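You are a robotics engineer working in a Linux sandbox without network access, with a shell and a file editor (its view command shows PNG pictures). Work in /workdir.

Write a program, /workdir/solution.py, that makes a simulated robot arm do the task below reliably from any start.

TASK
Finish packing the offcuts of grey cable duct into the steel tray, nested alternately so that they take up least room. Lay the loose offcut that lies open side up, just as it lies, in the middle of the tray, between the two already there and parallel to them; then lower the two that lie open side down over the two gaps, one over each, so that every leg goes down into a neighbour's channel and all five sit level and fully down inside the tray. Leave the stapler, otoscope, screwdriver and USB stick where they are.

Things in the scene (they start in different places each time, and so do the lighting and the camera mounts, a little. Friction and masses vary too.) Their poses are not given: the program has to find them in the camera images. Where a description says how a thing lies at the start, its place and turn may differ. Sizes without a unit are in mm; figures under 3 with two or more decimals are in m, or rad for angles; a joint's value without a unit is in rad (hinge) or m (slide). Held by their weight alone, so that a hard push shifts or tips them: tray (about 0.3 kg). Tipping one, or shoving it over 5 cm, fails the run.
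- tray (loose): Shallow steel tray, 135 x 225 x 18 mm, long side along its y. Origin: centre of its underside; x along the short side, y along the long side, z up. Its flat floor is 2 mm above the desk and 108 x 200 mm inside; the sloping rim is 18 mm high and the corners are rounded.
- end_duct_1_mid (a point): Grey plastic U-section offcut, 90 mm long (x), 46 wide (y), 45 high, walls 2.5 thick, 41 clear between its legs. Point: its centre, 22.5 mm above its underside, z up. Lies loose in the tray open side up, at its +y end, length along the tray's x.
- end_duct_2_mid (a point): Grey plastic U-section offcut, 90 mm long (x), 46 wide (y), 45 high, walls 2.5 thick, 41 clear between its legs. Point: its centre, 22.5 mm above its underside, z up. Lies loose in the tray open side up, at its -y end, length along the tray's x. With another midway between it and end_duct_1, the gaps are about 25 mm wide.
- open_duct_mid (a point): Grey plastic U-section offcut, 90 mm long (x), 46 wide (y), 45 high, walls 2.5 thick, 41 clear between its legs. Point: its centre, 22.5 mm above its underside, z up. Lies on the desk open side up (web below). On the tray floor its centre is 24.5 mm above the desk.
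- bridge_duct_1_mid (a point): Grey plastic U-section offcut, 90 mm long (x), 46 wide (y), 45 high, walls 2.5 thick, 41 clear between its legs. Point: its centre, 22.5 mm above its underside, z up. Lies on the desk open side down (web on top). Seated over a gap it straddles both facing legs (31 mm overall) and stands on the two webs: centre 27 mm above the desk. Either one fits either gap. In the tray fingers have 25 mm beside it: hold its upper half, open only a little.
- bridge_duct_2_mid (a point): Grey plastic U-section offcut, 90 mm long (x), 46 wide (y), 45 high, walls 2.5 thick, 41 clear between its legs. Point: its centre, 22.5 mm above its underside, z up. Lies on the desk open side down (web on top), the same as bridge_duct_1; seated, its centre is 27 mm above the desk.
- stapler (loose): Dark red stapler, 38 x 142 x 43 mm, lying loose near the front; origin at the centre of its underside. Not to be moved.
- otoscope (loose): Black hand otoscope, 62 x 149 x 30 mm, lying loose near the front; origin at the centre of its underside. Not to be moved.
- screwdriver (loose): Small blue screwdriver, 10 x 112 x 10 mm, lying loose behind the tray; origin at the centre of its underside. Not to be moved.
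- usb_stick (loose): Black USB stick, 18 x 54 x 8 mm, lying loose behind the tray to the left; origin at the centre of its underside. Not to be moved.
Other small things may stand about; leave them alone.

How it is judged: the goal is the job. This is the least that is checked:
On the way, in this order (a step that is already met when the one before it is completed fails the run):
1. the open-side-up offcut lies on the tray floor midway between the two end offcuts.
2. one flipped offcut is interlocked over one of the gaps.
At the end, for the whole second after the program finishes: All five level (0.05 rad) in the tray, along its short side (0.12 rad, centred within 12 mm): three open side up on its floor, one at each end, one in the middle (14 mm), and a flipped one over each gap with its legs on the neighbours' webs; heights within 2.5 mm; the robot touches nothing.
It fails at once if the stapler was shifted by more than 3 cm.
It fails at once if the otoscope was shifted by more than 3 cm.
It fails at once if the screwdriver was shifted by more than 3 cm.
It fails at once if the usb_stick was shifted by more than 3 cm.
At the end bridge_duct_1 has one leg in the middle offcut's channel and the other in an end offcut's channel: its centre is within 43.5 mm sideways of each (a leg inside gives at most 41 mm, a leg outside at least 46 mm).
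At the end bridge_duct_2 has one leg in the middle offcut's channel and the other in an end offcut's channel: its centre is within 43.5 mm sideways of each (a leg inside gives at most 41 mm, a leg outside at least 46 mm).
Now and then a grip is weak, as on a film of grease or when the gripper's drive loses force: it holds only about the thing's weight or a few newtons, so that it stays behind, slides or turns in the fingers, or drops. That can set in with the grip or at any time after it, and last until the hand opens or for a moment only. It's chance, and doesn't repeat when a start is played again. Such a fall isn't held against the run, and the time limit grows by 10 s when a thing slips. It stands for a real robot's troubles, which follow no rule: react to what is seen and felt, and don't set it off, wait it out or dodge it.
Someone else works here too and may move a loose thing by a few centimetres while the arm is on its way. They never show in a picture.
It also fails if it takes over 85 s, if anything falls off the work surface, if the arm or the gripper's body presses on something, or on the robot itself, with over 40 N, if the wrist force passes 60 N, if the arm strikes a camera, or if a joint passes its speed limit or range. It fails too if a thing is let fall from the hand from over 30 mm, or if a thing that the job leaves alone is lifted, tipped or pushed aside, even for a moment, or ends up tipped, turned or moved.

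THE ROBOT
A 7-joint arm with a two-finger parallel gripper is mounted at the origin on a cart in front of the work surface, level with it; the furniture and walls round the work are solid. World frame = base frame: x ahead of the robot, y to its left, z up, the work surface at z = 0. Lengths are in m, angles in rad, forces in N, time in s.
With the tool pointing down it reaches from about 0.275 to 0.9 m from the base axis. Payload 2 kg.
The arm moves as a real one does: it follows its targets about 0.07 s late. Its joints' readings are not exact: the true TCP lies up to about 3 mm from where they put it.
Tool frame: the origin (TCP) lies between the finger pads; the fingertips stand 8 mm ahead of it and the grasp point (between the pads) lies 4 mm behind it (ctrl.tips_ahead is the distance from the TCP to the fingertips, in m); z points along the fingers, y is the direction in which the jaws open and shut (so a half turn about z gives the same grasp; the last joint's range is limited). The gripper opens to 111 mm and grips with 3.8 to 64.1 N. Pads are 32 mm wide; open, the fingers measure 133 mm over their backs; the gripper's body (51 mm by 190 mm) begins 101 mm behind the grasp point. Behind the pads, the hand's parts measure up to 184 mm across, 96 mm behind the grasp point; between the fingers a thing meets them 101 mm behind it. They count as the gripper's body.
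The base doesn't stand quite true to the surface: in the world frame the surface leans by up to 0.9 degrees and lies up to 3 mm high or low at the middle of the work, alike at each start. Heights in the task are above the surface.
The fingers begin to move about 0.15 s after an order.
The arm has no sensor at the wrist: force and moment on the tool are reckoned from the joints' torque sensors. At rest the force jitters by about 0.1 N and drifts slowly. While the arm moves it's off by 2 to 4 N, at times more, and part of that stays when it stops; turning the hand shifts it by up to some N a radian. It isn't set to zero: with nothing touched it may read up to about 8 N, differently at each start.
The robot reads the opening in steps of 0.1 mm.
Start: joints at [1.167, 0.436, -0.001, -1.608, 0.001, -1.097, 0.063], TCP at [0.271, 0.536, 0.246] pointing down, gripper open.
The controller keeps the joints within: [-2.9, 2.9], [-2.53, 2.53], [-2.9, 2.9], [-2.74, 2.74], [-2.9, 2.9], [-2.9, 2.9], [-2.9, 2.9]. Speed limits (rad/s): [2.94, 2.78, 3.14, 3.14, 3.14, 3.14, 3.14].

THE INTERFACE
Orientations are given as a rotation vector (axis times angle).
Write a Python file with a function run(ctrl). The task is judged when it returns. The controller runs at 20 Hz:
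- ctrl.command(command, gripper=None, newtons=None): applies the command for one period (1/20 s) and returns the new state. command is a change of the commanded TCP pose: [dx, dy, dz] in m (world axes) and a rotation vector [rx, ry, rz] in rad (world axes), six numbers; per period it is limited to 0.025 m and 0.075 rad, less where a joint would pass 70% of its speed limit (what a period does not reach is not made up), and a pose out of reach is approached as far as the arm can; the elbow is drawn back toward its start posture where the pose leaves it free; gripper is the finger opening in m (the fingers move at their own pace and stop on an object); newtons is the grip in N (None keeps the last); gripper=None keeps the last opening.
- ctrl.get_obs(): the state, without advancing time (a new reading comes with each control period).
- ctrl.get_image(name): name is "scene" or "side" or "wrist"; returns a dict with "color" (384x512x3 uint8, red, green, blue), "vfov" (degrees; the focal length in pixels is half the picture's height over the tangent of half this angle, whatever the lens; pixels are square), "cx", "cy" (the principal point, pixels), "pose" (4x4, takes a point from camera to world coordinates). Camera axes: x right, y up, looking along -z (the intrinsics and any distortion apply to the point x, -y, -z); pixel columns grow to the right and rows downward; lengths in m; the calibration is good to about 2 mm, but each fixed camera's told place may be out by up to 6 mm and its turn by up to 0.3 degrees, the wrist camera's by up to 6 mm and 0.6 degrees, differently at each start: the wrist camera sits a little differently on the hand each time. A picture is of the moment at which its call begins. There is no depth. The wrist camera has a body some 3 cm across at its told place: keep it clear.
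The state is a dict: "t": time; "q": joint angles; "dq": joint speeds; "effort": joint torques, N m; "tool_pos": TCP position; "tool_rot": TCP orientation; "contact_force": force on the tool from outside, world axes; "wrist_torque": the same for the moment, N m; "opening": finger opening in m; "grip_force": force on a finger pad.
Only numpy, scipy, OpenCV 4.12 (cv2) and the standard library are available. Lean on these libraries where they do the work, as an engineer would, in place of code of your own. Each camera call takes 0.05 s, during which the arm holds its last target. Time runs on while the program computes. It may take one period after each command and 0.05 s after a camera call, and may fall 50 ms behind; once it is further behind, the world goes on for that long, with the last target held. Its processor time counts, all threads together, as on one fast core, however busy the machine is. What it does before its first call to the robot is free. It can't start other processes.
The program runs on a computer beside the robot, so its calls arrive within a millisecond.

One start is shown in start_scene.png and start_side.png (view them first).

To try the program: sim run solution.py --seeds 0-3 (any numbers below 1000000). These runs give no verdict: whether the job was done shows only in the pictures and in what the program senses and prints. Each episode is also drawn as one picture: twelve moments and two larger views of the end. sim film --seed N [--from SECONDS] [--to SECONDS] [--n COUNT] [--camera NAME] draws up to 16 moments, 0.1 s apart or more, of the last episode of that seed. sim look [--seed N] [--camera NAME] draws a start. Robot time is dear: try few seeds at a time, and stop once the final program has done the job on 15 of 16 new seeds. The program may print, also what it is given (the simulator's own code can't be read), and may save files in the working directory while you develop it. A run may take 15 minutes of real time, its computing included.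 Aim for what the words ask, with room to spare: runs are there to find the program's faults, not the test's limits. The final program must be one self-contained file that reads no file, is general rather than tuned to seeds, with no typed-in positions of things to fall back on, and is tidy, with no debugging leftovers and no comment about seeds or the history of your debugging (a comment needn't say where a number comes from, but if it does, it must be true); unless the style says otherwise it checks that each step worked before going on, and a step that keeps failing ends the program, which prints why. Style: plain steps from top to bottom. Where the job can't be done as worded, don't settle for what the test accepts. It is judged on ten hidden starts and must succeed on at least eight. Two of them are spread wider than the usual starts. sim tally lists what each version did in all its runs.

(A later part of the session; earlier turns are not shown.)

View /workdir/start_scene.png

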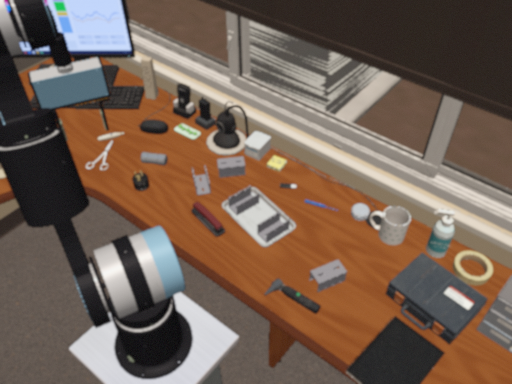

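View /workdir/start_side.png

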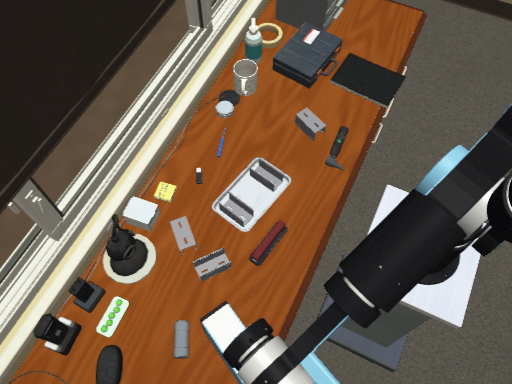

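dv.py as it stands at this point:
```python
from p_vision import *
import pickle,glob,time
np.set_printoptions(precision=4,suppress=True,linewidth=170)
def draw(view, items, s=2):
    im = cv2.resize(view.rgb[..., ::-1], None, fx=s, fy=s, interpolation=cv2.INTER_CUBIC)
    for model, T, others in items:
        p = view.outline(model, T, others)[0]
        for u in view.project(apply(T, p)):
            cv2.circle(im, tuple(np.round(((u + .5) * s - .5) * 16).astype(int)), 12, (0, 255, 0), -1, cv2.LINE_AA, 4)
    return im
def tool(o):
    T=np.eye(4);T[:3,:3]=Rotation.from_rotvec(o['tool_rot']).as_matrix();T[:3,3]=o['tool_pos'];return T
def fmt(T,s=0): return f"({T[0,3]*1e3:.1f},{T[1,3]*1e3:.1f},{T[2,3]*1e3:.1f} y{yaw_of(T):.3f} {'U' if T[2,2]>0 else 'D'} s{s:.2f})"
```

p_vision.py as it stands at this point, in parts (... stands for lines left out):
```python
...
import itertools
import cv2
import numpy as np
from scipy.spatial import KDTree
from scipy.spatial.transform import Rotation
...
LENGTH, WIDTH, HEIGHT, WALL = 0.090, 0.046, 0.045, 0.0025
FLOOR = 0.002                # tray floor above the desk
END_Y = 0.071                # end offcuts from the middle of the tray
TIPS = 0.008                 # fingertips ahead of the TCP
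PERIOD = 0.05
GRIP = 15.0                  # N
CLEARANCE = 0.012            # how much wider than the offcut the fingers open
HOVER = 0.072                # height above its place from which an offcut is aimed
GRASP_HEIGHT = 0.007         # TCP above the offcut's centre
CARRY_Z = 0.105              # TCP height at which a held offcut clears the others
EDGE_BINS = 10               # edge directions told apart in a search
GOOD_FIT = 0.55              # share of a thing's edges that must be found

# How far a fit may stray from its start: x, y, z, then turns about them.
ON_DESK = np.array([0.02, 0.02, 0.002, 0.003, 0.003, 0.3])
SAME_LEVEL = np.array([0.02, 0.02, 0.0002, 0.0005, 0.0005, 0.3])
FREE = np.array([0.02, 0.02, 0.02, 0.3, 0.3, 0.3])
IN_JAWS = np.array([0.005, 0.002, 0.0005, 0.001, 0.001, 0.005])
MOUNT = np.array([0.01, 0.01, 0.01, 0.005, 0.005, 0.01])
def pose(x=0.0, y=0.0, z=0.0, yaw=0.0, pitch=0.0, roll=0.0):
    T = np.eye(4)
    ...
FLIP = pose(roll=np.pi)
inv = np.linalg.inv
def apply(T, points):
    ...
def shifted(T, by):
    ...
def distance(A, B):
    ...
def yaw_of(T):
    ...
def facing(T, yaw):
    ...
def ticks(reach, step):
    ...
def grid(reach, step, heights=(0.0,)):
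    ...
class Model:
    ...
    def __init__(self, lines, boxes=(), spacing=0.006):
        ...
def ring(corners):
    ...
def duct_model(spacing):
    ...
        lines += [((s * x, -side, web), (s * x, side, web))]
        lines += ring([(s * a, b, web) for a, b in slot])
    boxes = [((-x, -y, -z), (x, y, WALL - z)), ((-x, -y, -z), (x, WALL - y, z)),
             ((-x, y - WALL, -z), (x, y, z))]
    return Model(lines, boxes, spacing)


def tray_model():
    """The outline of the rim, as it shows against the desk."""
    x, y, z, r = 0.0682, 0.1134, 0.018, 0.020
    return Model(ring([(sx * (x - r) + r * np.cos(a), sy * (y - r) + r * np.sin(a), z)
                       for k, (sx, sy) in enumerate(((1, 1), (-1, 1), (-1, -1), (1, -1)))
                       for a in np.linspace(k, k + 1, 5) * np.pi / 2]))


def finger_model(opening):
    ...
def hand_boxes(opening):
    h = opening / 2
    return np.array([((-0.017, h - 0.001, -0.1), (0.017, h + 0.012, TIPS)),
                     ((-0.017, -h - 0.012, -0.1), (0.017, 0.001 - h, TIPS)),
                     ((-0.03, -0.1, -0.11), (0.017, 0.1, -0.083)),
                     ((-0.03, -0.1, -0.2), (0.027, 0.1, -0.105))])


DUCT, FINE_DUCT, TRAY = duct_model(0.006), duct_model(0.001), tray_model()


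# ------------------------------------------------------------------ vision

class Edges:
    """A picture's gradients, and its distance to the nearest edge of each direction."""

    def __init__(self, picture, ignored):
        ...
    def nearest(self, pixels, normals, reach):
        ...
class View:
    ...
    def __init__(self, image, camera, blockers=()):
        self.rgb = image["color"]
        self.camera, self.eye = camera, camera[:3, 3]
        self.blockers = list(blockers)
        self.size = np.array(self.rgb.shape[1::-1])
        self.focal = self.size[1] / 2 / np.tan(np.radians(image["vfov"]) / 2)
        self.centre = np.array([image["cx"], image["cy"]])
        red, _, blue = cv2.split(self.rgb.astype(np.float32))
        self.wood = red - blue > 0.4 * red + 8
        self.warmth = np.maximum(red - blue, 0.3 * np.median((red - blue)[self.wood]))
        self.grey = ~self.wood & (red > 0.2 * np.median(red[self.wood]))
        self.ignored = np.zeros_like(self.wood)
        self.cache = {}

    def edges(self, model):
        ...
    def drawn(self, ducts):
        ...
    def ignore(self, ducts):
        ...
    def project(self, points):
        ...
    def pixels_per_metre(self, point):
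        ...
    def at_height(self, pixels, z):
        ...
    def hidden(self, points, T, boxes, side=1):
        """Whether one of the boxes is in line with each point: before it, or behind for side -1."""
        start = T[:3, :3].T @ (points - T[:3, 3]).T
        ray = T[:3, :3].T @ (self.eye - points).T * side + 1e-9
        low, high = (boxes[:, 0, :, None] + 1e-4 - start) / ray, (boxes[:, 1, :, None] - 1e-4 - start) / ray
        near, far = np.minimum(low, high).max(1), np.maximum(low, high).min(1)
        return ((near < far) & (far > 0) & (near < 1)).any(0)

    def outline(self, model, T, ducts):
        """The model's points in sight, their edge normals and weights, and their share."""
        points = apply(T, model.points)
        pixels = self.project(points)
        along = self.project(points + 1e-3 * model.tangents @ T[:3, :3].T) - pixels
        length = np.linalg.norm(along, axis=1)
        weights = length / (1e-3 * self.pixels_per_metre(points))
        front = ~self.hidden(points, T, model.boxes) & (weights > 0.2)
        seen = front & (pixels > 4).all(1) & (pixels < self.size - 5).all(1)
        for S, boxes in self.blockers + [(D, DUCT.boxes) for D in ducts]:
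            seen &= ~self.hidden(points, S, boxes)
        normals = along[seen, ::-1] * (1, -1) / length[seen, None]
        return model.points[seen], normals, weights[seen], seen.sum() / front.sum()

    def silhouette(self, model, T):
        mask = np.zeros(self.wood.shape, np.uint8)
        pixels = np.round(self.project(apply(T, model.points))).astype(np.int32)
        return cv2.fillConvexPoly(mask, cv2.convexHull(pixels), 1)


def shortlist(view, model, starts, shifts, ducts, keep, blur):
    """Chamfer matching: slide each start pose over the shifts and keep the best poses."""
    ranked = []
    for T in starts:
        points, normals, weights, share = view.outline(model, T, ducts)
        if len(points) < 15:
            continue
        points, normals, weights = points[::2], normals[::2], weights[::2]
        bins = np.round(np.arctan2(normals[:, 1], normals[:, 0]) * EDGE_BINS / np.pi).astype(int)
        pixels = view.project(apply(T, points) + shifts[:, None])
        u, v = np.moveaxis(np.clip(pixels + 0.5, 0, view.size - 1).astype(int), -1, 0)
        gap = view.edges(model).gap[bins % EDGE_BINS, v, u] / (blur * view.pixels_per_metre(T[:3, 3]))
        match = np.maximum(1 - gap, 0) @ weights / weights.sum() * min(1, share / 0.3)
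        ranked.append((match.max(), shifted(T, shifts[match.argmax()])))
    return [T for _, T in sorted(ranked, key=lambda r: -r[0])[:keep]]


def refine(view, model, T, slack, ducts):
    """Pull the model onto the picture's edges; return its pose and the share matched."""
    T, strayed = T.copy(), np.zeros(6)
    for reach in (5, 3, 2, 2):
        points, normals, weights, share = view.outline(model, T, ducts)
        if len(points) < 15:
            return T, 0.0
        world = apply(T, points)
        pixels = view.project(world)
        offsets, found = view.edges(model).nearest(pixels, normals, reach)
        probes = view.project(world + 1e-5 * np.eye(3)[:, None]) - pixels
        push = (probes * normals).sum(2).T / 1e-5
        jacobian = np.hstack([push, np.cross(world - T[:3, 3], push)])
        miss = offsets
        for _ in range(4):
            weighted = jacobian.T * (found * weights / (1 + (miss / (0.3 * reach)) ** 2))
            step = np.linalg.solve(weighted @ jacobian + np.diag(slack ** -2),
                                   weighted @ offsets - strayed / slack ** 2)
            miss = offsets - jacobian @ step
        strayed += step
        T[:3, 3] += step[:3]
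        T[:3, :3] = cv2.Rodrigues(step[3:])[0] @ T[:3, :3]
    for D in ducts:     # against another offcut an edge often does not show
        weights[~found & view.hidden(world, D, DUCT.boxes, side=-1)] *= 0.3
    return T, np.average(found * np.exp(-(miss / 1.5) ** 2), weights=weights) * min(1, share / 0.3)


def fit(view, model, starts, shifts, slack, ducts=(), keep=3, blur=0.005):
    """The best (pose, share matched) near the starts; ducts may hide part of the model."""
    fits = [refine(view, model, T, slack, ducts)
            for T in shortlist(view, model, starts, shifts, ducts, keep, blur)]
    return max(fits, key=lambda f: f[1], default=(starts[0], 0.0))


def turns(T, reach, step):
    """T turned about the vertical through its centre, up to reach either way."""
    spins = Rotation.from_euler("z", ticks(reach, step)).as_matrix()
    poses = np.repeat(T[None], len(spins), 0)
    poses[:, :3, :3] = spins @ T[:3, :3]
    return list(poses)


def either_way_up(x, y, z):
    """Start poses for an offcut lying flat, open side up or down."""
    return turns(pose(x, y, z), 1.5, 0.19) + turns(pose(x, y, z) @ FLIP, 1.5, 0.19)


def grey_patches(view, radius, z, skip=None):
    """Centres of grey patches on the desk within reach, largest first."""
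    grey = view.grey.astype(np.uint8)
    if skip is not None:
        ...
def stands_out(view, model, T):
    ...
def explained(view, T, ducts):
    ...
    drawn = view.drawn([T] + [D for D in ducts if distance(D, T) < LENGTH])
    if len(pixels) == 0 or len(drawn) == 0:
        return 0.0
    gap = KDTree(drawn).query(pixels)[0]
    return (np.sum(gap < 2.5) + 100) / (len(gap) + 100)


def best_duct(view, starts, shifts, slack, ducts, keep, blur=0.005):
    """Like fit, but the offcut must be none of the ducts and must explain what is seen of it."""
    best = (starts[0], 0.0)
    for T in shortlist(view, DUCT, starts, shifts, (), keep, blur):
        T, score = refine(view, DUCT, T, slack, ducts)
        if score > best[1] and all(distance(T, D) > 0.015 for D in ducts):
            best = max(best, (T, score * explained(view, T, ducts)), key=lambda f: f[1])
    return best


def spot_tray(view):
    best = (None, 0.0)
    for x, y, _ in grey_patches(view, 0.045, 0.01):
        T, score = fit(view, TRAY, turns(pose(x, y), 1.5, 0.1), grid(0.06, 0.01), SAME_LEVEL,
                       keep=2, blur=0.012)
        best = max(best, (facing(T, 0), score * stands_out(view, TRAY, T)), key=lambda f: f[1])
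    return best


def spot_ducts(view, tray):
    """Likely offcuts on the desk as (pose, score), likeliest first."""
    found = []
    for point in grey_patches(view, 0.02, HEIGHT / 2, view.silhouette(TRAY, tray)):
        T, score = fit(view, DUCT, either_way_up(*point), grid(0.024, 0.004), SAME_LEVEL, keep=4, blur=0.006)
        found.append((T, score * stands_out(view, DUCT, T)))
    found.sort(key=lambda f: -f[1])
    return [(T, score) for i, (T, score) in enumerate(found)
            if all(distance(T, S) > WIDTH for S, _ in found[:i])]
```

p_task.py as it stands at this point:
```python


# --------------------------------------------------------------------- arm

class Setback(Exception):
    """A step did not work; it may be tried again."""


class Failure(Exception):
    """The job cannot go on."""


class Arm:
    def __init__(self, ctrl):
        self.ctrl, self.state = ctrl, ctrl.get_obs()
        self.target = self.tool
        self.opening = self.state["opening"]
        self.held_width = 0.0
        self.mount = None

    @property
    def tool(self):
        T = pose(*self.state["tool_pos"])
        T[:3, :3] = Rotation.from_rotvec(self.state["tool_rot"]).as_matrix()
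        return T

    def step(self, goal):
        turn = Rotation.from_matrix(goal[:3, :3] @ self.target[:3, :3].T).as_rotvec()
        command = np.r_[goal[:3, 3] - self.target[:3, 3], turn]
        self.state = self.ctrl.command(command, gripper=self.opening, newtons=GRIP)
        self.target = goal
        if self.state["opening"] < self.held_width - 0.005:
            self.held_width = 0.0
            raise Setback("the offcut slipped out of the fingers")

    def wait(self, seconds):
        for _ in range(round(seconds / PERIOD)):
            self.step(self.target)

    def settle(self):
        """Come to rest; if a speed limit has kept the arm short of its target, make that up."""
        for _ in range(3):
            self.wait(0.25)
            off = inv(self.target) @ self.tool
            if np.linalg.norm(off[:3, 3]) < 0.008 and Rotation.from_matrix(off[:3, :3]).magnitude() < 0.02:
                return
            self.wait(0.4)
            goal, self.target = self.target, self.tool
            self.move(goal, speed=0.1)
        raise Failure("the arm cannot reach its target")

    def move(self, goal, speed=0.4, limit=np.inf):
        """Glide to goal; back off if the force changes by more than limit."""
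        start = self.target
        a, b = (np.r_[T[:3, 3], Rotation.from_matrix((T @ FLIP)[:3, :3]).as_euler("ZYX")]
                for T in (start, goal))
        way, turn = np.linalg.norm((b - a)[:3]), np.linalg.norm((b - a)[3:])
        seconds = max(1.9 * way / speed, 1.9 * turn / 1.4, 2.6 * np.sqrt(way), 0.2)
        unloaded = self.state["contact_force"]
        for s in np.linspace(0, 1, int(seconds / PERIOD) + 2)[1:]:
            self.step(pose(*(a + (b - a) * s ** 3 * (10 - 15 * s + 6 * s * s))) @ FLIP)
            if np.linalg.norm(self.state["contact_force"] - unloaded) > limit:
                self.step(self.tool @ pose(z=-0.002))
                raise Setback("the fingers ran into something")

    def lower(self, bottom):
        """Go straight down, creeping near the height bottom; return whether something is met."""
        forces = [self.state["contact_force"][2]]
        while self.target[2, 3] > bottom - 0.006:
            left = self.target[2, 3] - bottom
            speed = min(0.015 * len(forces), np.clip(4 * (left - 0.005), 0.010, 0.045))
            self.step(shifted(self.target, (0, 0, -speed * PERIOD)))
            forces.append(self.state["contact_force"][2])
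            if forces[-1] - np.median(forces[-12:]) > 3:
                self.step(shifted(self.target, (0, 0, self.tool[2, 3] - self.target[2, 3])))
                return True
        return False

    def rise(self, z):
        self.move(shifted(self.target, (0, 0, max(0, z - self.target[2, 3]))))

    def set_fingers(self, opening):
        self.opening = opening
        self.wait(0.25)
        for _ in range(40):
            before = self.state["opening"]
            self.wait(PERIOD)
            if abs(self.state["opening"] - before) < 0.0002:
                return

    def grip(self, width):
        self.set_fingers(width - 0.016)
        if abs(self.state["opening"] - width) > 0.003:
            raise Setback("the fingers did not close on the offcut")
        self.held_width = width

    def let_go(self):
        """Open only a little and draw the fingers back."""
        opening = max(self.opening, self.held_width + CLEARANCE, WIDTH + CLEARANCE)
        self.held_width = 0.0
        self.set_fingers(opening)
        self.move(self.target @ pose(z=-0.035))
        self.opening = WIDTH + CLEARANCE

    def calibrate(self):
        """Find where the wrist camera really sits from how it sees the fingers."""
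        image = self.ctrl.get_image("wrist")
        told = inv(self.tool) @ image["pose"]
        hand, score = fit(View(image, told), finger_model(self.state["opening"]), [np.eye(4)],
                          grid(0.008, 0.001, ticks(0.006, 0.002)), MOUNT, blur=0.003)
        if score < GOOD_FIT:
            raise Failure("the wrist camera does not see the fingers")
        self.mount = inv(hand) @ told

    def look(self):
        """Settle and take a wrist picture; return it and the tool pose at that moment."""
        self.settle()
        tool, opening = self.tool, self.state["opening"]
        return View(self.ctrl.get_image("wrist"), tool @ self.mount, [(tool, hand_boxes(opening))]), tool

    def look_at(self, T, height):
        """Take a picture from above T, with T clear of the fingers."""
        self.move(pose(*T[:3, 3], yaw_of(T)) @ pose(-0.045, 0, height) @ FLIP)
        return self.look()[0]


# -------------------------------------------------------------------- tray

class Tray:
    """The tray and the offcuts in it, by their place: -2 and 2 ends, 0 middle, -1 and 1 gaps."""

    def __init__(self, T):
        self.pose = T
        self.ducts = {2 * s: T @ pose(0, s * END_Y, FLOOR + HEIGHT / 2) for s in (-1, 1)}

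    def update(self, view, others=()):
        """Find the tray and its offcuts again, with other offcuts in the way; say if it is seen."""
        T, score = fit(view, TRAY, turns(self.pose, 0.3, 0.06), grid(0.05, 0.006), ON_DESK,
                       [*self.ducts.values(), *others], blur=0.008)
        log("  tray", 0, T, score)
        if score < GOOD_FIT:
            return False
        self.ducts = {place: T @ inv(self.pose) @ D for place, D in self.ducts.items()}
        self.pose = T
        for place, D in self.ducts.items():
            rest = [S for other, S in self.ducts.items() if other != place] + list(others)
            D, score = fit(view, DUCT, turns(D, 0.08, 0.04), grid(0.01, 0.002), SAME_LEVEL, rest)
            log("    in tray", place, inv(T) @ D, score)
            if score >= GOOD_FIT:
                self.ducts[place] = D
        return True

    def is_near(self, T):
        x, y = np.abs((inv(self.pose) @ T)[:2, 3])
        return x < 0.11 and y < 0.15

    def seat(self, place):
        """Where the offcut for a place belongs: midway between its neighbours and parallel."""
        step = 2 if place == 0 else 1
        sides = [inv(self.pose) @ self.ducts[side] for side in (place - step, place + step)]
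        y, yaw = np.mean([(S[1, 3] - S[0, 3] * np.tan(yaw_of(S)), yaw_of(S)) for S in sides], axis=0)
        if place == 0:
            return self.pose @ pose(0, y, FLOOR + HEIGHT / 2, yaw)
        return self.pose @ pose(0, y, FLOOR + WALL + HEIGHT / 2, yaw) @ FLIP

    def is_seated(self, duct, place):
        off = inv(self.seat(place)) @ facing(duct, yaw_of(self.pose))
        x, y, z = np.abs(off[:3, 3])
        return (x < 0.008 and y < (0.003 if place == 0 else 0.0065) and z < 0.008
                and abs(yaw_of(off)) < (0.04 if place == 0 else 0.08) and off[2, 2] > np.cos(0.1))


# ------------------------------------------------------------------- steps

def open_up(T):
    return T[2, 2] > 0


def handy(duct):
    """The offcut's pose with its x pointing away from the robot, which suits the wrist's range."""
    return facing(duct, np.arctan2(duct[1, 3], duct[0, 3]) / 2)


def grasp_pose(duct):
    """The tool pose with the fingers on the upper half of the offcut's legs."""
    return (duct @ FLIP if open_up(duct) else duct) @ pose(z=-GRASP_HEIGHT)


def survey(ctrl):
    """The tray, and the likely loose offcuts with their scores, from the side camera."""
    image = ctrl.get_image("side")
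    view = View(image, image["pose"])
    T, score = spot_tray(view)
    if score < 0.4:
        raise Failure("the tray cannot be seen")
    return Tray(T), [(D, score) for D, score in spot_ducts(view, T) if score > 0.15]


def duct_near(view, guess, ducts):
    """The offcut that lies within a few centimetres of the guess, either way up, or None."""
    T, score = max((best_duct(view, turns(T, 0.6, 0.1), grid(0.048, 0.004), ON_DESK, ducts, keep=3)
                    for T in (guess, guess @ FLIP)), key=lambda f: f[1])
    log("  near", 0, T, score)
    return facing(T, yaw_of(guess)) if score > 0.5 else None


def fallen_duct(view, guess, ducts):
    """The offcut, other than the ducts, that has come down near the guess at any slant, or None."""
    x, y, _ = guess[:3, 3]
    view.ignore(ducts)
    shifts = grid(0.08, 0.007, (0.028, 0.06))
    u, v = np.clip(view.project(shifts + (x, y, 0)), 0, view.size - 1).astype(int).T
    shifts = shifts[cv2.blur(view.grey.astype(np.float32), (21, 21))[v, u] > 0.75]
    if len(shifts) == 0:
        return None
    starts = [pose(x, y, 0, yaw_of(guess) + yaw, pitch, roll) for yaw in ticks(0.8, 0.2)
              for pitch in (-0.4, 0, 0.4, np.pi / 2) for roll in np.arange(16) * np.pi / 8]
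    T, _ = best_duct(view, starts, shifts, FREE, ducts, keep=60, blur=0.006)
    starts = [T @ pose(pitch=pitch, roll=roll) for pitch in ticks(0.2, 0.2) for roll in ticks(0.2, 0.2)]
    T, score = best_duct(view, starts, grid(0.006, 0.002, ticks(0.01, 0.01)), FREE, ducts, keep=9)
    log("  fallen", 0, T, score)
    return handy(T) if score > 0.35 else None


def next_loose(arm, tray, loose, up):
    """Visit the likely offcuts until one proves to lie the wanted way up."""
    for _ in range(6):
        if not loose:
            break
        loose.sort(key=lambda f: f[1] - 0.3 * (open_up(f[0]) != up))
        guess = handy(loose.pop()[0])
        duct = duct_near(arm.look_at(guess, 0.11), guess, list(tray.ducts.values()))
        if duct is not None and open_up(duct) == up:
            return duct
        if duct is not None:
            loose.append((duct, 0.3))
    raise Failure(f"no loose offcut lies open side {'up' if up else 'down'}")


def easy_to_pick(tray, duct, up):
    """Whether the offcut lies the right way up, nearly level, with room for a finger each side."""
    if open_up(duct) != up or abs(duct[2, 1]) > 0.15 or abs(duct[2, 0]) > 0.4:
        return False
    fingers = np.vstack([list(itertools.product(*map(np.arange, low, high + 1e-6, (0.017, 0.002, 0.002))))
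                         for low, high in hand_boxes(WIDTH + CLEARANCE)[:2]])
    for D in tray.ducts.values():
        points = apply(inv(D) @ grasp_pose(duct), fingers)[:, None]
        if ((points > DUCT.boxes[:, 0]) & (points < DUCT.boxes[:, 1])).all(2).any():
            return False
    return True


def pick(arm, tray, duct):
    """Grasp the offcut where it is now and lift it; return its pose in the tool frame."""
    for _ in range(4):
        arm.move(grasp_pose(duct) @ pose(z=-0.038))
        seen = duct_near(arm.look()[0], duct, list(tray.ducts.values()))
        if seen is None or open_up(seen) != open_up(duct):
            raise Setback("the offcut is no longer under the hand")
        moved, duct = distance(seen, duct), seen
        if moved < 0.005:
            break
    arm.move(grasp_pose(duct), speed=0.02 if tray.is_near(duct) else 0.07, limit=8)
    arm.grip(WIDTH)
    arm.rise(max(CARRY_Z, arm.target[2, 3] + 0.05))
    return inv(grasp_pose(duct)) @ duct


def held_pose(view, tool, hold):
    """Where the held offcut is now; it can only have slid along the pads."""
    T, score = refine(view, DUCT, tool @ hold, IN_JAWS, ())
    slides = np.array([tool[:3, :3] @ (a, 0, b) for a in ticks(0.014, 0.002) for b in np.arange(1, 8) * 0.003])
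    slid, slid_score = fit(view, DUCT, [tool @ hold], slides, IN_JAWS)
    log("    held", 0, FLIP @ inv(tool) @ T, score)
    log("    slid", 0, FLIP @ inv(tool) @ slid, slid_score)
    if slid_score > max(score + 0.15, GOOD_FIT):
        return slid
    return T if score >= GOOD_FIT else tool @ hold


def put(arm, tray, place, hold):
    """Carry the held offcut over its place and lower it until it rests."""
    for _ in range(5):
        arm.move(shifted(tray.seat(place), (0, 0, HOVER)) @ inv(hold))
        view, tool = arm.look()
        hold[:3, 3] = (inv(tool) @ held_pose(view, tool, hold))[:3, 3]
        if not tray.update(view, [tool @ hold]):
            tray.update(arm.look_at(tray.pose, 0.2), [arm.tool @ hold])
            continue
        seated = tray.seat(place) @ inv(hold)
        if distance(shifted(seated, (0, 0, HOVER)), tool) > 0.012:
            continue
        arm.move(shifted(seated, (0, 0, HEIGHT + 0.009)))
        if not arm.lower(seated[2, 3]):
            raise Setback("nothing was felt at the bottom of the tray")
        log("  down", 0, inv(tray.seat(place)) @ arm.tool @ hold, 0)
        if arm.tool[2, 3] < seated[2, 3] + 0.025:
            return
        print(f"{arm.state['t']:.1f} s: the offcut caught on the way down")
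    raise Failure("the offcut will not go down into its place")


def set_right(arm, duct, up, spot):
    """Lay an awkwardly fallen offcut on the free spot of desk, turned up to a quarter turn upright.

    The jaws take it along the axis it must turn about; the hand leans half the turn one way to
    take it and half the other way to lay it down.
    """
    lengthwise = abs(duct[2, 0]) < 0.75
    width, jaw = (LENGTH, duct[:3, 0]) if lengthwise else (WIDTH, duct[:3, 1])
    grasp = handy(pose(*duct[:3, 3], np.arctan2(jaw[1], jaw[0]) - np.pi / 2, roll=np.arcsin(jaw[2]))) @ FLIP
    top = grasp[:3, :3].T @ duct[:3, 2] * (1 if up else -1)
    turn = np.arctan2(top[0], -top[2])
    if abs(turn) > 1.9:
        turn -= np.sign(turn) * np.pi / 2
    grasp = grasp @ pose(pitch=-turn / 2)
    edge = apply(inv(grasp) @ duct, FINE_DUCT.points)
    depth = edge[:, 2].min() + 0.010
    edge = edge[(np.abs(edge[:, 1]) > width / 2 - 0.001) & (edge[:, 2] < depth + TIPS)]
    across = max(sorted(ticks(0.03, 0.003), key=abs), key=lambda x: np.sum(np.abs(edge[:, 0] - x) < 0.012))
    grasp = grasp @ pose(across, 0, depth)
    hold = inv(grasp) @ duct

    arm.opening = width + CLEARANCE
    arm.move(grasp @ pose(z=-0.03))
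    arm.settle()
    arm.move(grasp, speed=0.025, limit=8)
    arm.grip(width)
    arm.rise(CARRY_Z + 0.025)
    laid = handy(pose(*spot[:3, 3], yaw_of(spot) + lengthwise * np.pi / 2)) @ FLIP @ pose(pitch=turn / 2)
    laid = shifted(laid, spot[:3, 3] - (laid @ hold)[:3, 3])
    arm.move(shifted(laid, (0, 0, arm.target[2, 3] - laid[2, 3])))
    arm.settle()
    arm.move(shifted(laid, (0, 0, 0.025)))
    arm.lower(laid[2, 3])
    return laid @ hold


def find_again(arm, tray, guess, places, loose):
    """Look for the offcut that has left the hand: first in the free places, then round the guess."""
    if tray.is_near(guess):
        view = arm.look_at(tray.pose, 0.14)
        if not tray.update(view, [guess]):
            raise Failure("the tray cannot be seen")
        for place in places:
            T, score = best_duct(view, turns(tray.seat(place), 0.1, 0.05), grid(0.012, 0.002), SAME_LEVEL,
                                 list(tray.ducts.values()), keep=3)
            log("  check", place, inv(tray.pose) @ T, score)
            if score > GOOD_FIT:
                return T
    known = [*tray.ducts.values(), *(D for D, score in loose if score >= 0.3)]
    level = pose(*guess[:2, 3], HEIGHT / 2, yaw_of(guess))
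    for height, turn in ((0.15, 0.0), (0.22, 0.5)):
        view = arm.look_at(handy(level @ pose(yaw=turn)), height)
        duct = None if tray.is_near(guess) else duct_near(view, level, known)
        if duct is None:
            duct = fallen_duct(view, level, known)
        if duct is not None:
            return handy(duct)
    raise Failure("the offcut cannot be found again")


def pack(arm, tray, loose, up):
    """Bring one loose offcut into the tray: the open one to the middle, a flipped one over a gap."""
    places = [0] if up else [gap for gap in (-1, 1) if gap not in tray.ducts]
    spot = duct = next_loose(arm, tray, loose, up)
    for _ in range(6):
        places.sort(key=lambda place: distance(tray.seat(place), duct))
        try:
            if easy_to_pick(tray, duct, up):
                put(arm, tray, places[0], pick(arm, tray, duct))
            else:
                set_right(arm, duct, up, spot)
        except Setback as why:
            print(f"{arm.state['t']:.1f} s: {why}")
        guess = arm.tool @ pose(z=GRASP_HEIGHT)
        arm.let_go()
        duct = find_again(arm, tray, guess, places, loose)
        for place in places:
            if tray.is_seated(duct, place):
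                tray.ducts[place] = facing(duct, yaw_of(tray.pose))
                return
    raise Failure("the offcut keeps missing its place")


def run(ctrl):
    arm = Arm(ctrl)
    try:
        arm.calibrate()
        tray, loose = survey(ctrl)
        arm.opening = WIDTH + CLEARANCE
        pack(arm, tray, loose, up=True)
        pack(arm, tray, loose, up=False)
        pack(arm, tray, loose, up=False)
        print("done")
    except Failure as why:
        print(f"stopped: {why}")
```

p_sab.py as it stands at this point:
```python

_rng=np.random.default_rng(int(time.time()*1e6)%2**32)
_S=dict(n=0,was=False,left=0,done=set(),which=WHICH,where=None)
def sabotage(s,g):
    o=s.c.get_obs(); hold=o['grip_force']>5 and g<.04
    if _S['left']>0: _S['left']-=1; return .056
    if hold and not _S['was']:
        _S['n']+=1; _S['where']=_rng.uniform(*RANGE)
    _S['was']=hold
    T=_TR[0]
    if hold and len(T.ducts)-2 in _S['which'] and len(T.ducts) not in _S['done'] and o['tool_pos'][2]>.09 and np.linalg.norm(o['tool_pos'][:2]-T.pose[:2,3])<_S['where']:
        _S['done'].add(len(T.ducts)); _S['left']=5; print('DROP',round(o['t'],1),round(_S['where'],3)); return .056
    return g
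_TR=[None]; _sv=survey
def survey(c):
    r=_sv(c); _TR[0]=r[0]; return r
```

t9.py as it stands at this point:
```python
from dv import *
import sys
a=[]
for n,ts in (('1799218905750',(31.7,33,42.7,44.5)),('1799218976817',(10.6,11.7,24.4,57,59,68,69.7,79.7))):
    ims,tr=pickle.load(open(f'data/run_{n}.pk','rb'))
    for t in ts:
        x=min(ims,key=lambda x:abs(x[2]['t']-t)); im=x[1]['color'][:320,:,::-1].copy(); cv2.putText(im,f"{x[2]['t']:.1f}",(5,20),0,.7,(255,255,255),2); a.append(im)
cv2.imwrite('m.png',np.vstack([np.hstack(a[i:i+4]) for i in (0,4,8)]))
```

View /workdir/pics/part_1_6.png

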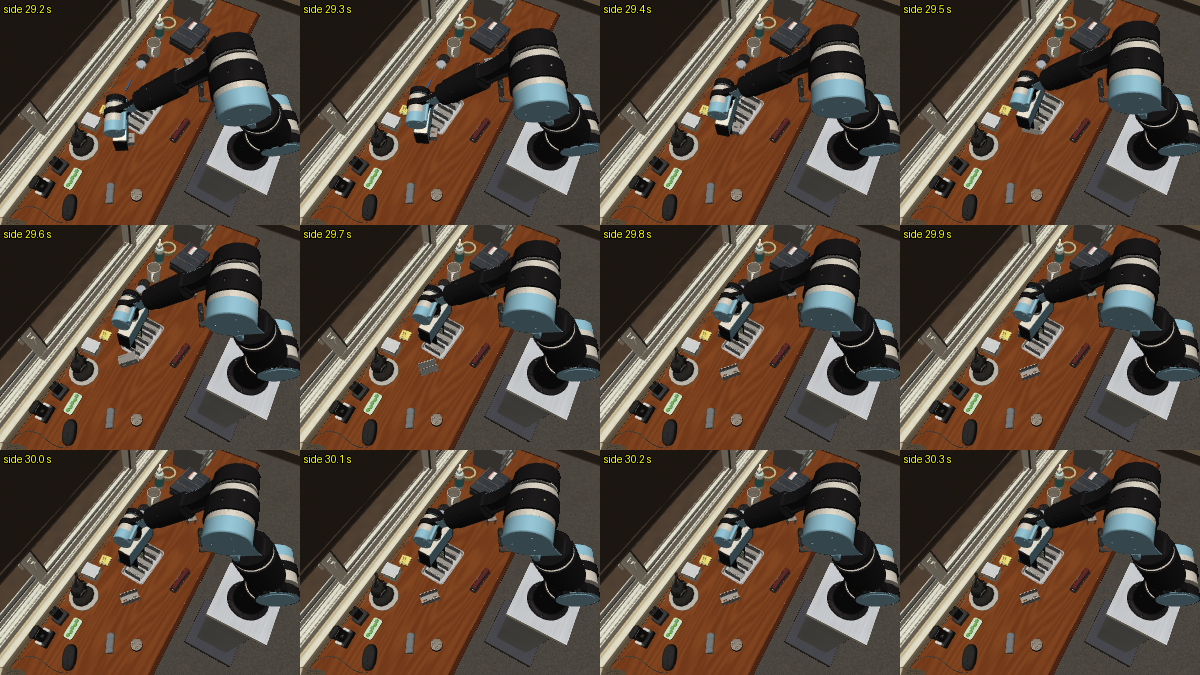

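```bash
cd /workdir; python3 - <<'E'
s=open('/workdir/p_vision.py').read()
def rep(a,b):
    global s
    assert a in s, a
    s=s.replace(a,b)
a=s.index('def refine('); b=s.index('def fit(')
s=s[:a]+'''def measure(view, model, T, ducts, reach):
    """Per point in sight: pixels to its edge, whether it has one, its weight, and its Jacobian."""
    points, normals, weights, share = view.outline(model, T, ducts)
    if len(points) < 15:
        return None
    world = apply(T, points)
    pixels = view.project(world)
    offsets, found = view.edges(model).nearest(pixels, normals, reach)
    for D in ducts:     # against another offcut an edge often does not show
        weights[~found & view.hidden(world, D, DUCT.boxes, side=-1)] *= 0.3
    probes = view.project(world + 1e-5 * np.eye(3)[:, None]) - pixels
    push = (probes * normals).sum(2).T / 1e-5
    return offsets, found, weights, np.hstack([push, np.cross(world - T[:3, 3], push)]), [share]


def refine(views, model, T, slack, ducts=()):
    """Pull the model onto the pictures' edges; return its pose and the share matched."""
    T, strayed = T.copy(), np.zeros(6)
    for reach in (5, 3, 2, 2):
        measured = [measure(view, model, T, ducts, reach) for view in views]
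        if any(m is None for m in measured):
            return T, 0.0
        offsets, found, weights, jacobian, share = map(np.concatenate, zip(*measured))
        miss = offsets
        for _ in range(4):
            weighted = jacobian.T * (found * weights / (1 + (miss / (0.3 * reach)) ** 2))
            step = np.linalg.solve(weighted @ jacobian + np.diag(slack ** -2),
                                   weighted @ offsets - strayed / slack ** 2)
            miss = offsets - jacobian @ step
        strayed += step
        T[:3, 3] += step[:3]
        T[:3, :3] = cv2.Rodrigues(step[3:])[0] @ T[:3, :3]
    matched = np.average(found * np.exp(-(miss / 1.5) ** 2), weights=weights)
    return T, matched * min(1, share.mean() / 0.3)


'''+s[b:]
rep("fits = [refine(view, model","fits = [refine([view], model")
rep('''        self.grey = ~self.wood & (red > 0.2 * np.median(red[self.wood]))
''','''        self.brightness = red / np.median(red[self.wood])
        self.grey = ~self.wood & (self.brightness > 0.15)
''')
rep('''        front = ~self.hidden(points, T, model.boxes) & (weights > 0.2)
        seen = front & (pixels > 4).all(1) & (pixels < self.size - 5).all(1)
        for S, boxes in self.blockers + [(D, DUCT.boxes) for D in ducts]:
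            seen &= ~self.hidden(points, S, boxes)
''','''        front = ~self.hidden(points, T, model.boxes) & (weights > 0.2)
        seen = front & self.in_sight(points, ducts)
''')
rep('''    def outline(self''','''    def in_sight(self, points, ducts):
        pixels = self.project(points)
        seen = (pixels > 4).all(1) & (pixels < self.size - 5).all(1)
        for T, boxes in self.blockers + [(D, DUCT.boxes) for D in ducts]:
            seen &= ~self.hidden(points, T, boxes)
        return seen

    def outline(self''')
rep('''def either_way_up(x, y, z):
    """Start poses for an offcut lying flat, open side up or down."""
    return turns(pose(x, y, z), 1.5, 0.19) + turns(pose(x, y, z) @ FLIP, 1.5, 0.19)
''','''def lying_flat(x, y, rolls):
    """Start poses for an offcut on the desk, at any yaw, rolled about its length by each of rolls."""
    return [T for roll in rolls for T in turns(pose(x, y, HEIGHT / 2, roll=roll), 1.5, 0.19)]
''')
rep("for point in grey_patches(view, 0.02, HEIGHT / 2, view.silhouette(TRAY, tray)):","for x, y, _ in grey_patches(view, 0.02, HEIGHT / 2, view.silhouette(TRAY, tray)):")
rep("either_way_up(*point), grid(0.024, 0.004), SAME_LEVEL, keep=4, blur=0.006)","lying_flat(x, y, (0, np.pi)), grid(0.024, 0.004), SAME_LEVEL,\n                       keep=4, blur=0.006)")
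a=s.index('def best_duct('); b=s.index('def spot_tray(')
s=s[:a]+'''def shaded_right(view, T, ducts):
    """The share of an offcut's faces that look as they should: grey, light on top, dark upright."""
    points = apply(T, FACE_POINTS)
    seen = view.in_sight(points, [T, *ducts])
    u, v = np.round(view.project(points[seen])).astype(int).T
    level, light = np.abs(FACE_NORMALS[seen] @ T[2, :3]), view.brightness[v, u]
    wrong = view.wood[v, u] | (level > 0.9) & (light < 0.65) | (level < 0.2) & (light > 0.75)
    return 1 - wrong.mean() if seen.any() else 0.0


def best_duct(views, starts, slack, ducts):
    """Refine each start; return the pose and score of the offcut that the views bear out best."""
    best = (None, 0.0)
    for T in starts:
        T, score = refine(views, DUCT, T, slack, ducts)
        lowest = apply(T, DUCT.points)[:, 2].min()
        if score > best[1] and -0.012 < lowest < 0.06 and all(distance(T, D) > 0.015 for D in ducts):
            score *= np.mean([explained(view, T, ducts) * shaded_right(view, T, ducts) for view in views])
            best = max(best, (T, score), key=lambda f: f[1])
    return best


'''+s[b:]
rep('''def tray_model():''','''def duct_faces():
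    """Points on both faces of an offcut's web and legs, and the normals there."""
    points, normals = [], []
    for x, t, inset in itertools.product(ticks(0.04, 0.04), ticks(0.015, 0.006), (0, WALL)):
        points += [(x, t, inset - HEIGHT / 2), (x, WIDTH / 2 - inset, t), (x, inset - WIDTH / 2, t)]
        normals += [(0, 0, 1), (0, 1, 0), (0, 1, 0)]
    return np.array(points), np.array(normals)


def tray_model():''')
rep("tray_model()\n\n","tray_model()\nFACE_POINTS, FACE_NORMALS = duct_faces()\n\n")
rep("HOVER = 0.072","HOVER = 0.066"); rep("CARRY_Z = 0.105","CARRY_Z = 0.099")
rep("def shortlist(view, model, starts, shifts, ducts, keep, blur):","def shortlist(view, model, starts, shifts, ducts=(), keep=3, blur=0.005):")
open('/workdir/p_vision.py','w').write(s)

s=open('/workdir/p_task.py').read()
a=s.index('    def update(self'); b=s.index('    def is_near')
s=s[:a]+'''    def follow(self, view, others=()):
        """Find the tray again, with other offcuts in the way; return whether it is seen."""
        T, score = fit(view, TRAY, turns(self.pose, 0.3, 0.06), grid(0.05, 0.006), ON_DESK,
                       [*self.ducts.values(), *others], blur=0.008)
        log("  tray", 0, T, score)
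        if score < GOOD_FIT:
            return False
        self.ducts = {place: T @ inv(self.pose) @ D for place, D in self.ducts.items()}
        self.pose = T
        return True

    def measure_ducts(self, view, others=()):
        """Bring the offcuts' poses up to date; return whether all of them are seen."""
        all_seen = True
        for place, D in self.ducts.items():
            rest = [S for other, S in self.ducts.items() if other != place] + list(others)
            D, score = fit(view, DUCT, turns(D, 0.08, 0.04), grid(0.01, 0.002), SAME_LEVEL, rest)
            log("    in tray", place, inv(self.pose) @ D, score)
            if score >= GOOD_FIT:
                self.ducts[place] = D
            else:
                all_seen = False
        return all_seen

'''+s[b:]
a=s.index('def duct_near'); b=s.index('def next_loose')
s=s[:a]+'''def duct_near(view, guess, ducts):
    """The offcut that lies within a few centimetres of the guess, either way up, or None."""
    starts = [T for side in (guess, guess @ FLIP)
              for T in shortlist(view, DUCT, turns(side, 0.6, 0.1), grid(0.048, 0.004), ducts)]
    T, score = best_duct([view], starts, ON_DESK, ducts)
    log("  near", 0, T, score)
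    return facing(T, yaw_of(guess)) if score > 0.45 else None


def fallen_duct(views, tray, guess, known):
    """The offcut, other than the known ones, that has come down near the guess, or None."""
    view = views[0]
    for each in views:
        each.ignore(known)
    patches = list(grey_patches(view, 0.02, HEIGHT / 2, view.silhouette(TRAY, tray.pose)))
    patches += list(apply(tray.pose, np.outer((-END_Y, 0, END_Y), (0, 1, 0))))
    flat, slanted = [], []
    for x, y, _ in patches:
        away = np.hypot(x - guess[0, 3], y - guess[1, 3])
        if away < 0.25:
            flat += shortlist(view, DUCT, lying_flat(x, y, np.arange(4) * np.pi / 2), grid(0.036, 0.004), keep=6)
        if away < 0.13:
            slanted.append((x, y))
    T, score = best_duct(views, flat, FREE, known)
    log("  flat", 0, T, score)
    for x, y in slanted if score < 0.6 else ():
        starts = [pose(x, y, 0, yaw_of(guess) + yaw, pitch, roll) for yaw in ticks(0.8, 0.2)
                  for pitch in ticks(0.3, 0.3) for roll in np.arange(16) * np.pi / 8]
        starts = shortlist(view, DUCT, [shifted(S, (0, 0, 0.03)) for S in starts],
                           grid(0.048, 0.006, (0, 0.03)), keep=20, blur=0.006)
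        T, score = max((T, score), best_duct(views, starts, FREE, known), key=lambda f: f[1])
    if T is not None:
        starts = [T @ pose(pitch=pitch, roll=roll) for pitch in ticks(0.15, 0.15) for roll in ticks(0.2, 0.2)]
        starts = shortlist(view, DUCT, starts, grid(0.006, 0.002, ticks(0.01, 0.005)), keep=9)
        T, score = max((T, score), best_duct(views, starts, FREE, known), key=lambda f: f[1])
    log("  fallen", 0, T, score)
    return handy(T) if score > 0.35 else None


'''+s[b:]
a=s.index('def easy_to_pick'); b=s.index('def pick(')
s=s[:a]+'''def has_room(tray, grasp, width):
    """Whether the fingers clear the offcuts in the tray, and the wrist the window and the base."""
    wrist = apply(grasp, np.array([0, 0, -0.42]))
    if grasp[2, 2] > -0.98 and (wrist[0] > 0.72 or np.hypot(*wrist[:2]) < 0.3):
        return False
    y = width / 2 + np.arange(-0.001, CLEARANCE / 2 + 0.011, 0.002)
    fingers = np.array(list(itertools.product(ticks(0.018, 0.002), np.r_[-y, y], TIPS - np.arange(5) * 0.008)))
    for D in tray.ducts.values():
        points = apply(inv(D) @ grasp, fingers)[:, None]
        if ((points > DUCT.boxes[:, 0]) & (points < DUCT.boxes[:, 1])).all(2).any():
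            return False
    return True


def easy_to_pick(tray, duct, up):
    """Whether the offcut lies the right way up, nearly level, with room for a finger each side."""
    return (open_up(duct) == up and abs(duct[2, 1]) < 0.15 and abs(duct[2, 0]) < 0.4
            and has_room(tray, grasp_pose(duct), WIDTH))


'''+s[b:]
rep("T, score = refine(view, DUCT, tool @ hold, IN_JAWS, ())","T, score = refine([view], DUCT, tool @ hold, IN_JAWS)")
rep('''        arm.move(shifted(tray.seat(place), (0, 0, HOVER)) @ inv(hold))''','''        arm.move(shifted(tray.seat(place), (0, 0, HOVER)) @ inv(hold), speed=CARRY_SPEED)''')
rep('''        if not tray.update(view, [tool @ hold]):
            tray.update(arm.look_at(tray.pose, 0.2), [arm.tool @ hold])
            continue
''','''        if not tray.follow(view, [tool @ hold]):
            tray.follow(arm.look_at(tray.pose, 0.16), [arm.tool @ hold])
            continue
        tray.measure_ducts(view, [tool @ hold])
''')
a=s.index('def set_right'); b=s.index('def run(')
s=s[:a]+'''def grasp_by_ends(tray, duct, up):
    """A grasp on the ends of an awkwardly lying offcut, and the hand's lean for laying it down.

    Leaning one way to take it and the other way to lay it down rolls it up to a quarter turn.
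    Where the hand has no room to lean it goes straight down, and only levels the offcut.
    """
    upright = handy(pose(*duct[:3, 3], yaw_of(duct) - np.pi / 2, roll=np.arcsin(duct[2, 0]))) @ FLIP
    top = upright[:3, :3].T @ duct[:3, 2] * (1 if up else -1)
    roll = np.arctan2(top[0], -top[2])
    if abs(roll) > 1.9:
        roll -= np.sign(roll) * np.pi / 2
    levelling = (roll + np.pi / 4) % (np.pi / 2) - np.pi / 4
    for take, lay in ((-roll / 2, roll / 2), (0, levelling)):
        grasp = upright @ pose(pitch=take)
        ends = apply(inv(grasp) @ duct, FINE_DUCT.points[np.abs(FINE_DUCT.points[:, 0]) > LENGTH / 2 - 1e-6])
        depth = ends[:, 2].min() + 0.008
        gripped = ends[ends[:, 2] < depth + TIPS, 0]
        contact = {x: np.sum(np.abs(gripped - x) < 0.013) - 100 * abs(x) for x in ticks(0.03, 0.003)}
        for x in sorted(contact, key=contact.get, reverse=True):
            if contact[x] > 50 and has_room(tray, grasp @ pose(x, 0, depth), LENGTH):
                return grasp @ pose(x, 0, depth), lay
    raise Failure("there is no room to grip the fallen offcut")


def set_right(arm, tray, duct, up, spot):
    """Take an awkwardly lying offcut and lay it on the free spot of desk, nearer to upright."""
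    if abs(duct[2, 0]) > 0.7:
        raise Failure("the fallen offcut stands on its end")
    grasp, lean = grasp_by_ends(tray, duct, up)
    hold = inv(grasp) @ duct
    arm.opening = LENGTH + CLEARANCE
    arm.move(grasp @ pose(z=-0.03))
    arm.settle()
    arm.move(grasp, speed=0.025, limit=8)
    arm.grip(LENGTH)
    arm.rise(arm.target[2, 3] + HOVER)
    # The hand leans along the desk, toward its middle, where nothing tall stands.
    side = np.sign(lean * spot[1, 3]) if abs(lean) > 0.2 else np.sign(yaw_of(grasp))
    laid = pose(yaw=side * np.pi / 2) @ FLIP @ pose(pitch=lean)
    laid = shifted(laid, spot[:3, 3] - (laid @ hold)[:3, 3])
    arm.move(shifted(laid, (0, 0, HOVER + 0.01)), speed=CARRY_SPEED)
    arm.settle()
    arm.move(shifted(laid, (0, 0, 0.025)))
    arm.lower(laid[2, 3])


def duct_in_place(arm, tray, places):
    """Look into the tray; return the offcut that is down in or about one of the places, or None."""
    view = arm.look_at(tray.pose, 0.14)
    if not tray.follow(view):
        raise Failure("the tray cannot be seen")
    tray.measure_ducts(view)
    starts = [T for place in places
              for T in shortlist(view, DUCT, turns(tray.seat(place), 0.1, 0.05), grid(0.012, 0.002))]
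    T, score = best_duct([view], starts, SAME_LEVEL, list(tray.ducts.values()))
    log("  check", 0, T if T is None else inv(tray.pose) @ T, score)
    return facing(T, yaw_of(tray.pose)) if score > GOOD_FIT else None


def find_fallen(arm, tray, guess, loose):
    """Look from two sides for the offcut that left the hand at the guess."""
    known = [*tray.ducts.values(), *(D for D, score in loose if score >= 0.3)]
    for ahead in (0, -0.09, 0.07):
        centre = pose(*guess[:2, 3], HEIGHT / 2, yaw_of(tray.pose))
        views = [arm.look_at(centre @ pose(ahead, y), 0.18) for y in (0.03, -0.05)]
        duct = fallen_duct(views, tray, guess, known)
        if duct is not None:
            return duct
    raise Failure("the offcut cannot be found again")


def pack(arm, tray, loose, up):
    """Bring one loose offcut into the tray: the open one to the middle, a flipped one over a gap."""
    places = [0] if up else [gap for gap in (-1, 1) if gap not in tray.ducts]
    spot = duct = next_loose(arm, tray, loose, up)
    for _ in range(6):
        places.sort(key=lambda place: distance(tray.seat(place), duct))
        try:
            if easy_to_pick(tray, duct, up):
                put(arm, tray, places[0], pick(arm, tray, duct))
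            else:
                set_right(arm, tray, duct, up, spot)
        except Setback as why:
            print(f"{arm.state['t']:.1f} s: {why}")
        guess = handy(pose(*arm.tool[:3, 3], yaw_of(arm.tool)))
        arm.let_go()
        duct = duct_in_place(arm, tray, places) if tray.is_near(guess) else None
        if duct is None:
            duct = find_fallen(arm, tray, guess, loose)
        for place in places:
            if tray.is_seated(duct, place):
                tray.ducts[place] = facing(duct, yaw_of(tray.pose))
                return
    raise Failure("the offcut keeps missing its place")


def check_packed(arm, tray):
    view = arm.look_at(tray.pose, 0.14)
    if not (tray.follow(view) and tray.measure_ducts(view)
            and all(tray.is_seated(tray.ducts[place], place) for place in (-1, 0, 1))):
        raise Failure("not every offcut is seen in its place at the end")


'''+s[b:]
rep('''        print("done")''','''        check_packed(arm, tray)
        print("all five offcuts are nested in the tray")''')
open('/workdir/p_task.py','w').write(s)
s=open('/workdir/p_vision.py').read()
rep("EDGE_BINS = 10","CARRY_SPEED = 0.28           # m/s at the fastest\nEDGE_BINS = 10")
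open('/workdir/p_vision.py','w').write(s)
s=open('/workdir/p_dev.py').read()
rep("    T2 = T if","    if T is None: print('   ',name,None); return\n    T2 = T if")
open('/workdir/p_dev.py','w').write(s)
s=open('/workdir/p_sab.py').read()
rep("_S['left']=5","_S['left']=1"); rep(">.09 and",">.085 and")
open('/workdir/p_sab.py','w').write(s)
E
cat > t10.py <<'E'
# offline replay of the fallen search on saved pictures
import sys,pickle,time
exec(open('p_vision.py').read()+open('p_task.py').read())
def log(name,k,T,s):
    if T is None: print(name,None); return
    print(name,k,(T[:3,3]*1e3).round(1),Rotation.from_matrix(T[:3,:3]).as_euler('ZYX').round(2),round(s,2))
from dv import tool,draw
def load(n):
    ims,tr=pickle.load(open(f'data/run_{n}.pk','rb'))
    _,im,o=ims[0]; M=inv(tool(o))@im['pose']
    H,s=fit(View(im,M),finger_model(o['opening']),[np.eye(4)],grid(.008,.001,ticks(.006,.002)),MOUNT,blur=.003); M=inv(H)@M
    def V(t):
        _,im,o=min(ims,key=lambda x:abs(x[2]['t']-t)); return View(im,tool(o)@M,[(tool(o),hand_boxes(o['opening']))])
    return V,ims
if __name__=='__main__':
  out=[]
  for n,T0,mid,ts,g in (('1799218905750',pose(.5465,.079,0,-.047),1,(32.6,31.7),pose(.547,.16)),('1799218976817',pose(.527,-.028,0,-.11),0,(11.5,10.6),pose(.52,0))):
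    V,_=load(n); tray=Tray(T0)
    if mid: tray.ducts[0]=tray.seat(0)
    v=V(ts[1]); tray.follow(v); tray.measure_ducts(v)
    vs=[V(t) for t in ts]; t=time.process_time(); D=fallen_duct(vs,tray,g,list(tray.ducts.values())); print(time.process_time()-t)
    if D is not None:
        out.append(draw(vs[0],[(DUCT,D,())])); G,l=grasp_by_ends(tray,D,not mid); log('grasp',l,G@FLIP,0)
  cv2.imwrite('m.png',np.hstack(out))
E
OMP_NUM_THREADS=1 python3 t10.py
```

View /workdir/m.png

```text
  tray 0 [546.5  79.2   0.5] [-0.05 -0.    0.  ] 0.99
    in tray -2 [  1.8 -72.5  24.4] [ 0.02  0.   -0.  ] 0.85
    in tray 2 [ 3.8 70.3 24.4] [ 0.01 -0.    0.  ] 0.85
    in tray 0 [-0.3  0.5 24.5] [ 0. -0.  0.] 0.89
  flat 0 [504.9 275.3  21.7] [ 0.88 -0.02  0.06] 0.74
  fallen 0 [504.9 275.2  21.6] [ 0.88 -0.02  0.06] 0.75
3.0088983750000002
grasp -0.757624007714103 [488.7 288.2  34.8] [-0.71 -0.76  0.03] 0
  tray 0 [527.  -27.7   0.9] [-0.11 -0.   -0.  ] 0.99
    in tray -2 [  2.7 -72.6  24.5] [ 0.02 -0.   -0.  ] 0.73
    in tray 2 [-1.6 72.1 24.5] [ 0.02 -0.    0.  ] 0.86
  flat 0 [ 519.1 -245.    27.3] [0.7  0.06 3.08] 0.67
  fallen 0 [ 519.1 -245.    27.3] [0.7  0.06 3.08] 0.67
2.5758856359999998
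grasp -0.06103959923166924 [ 512.  -235.3   43.1] [-0.87  0.   -0.06] 0
```

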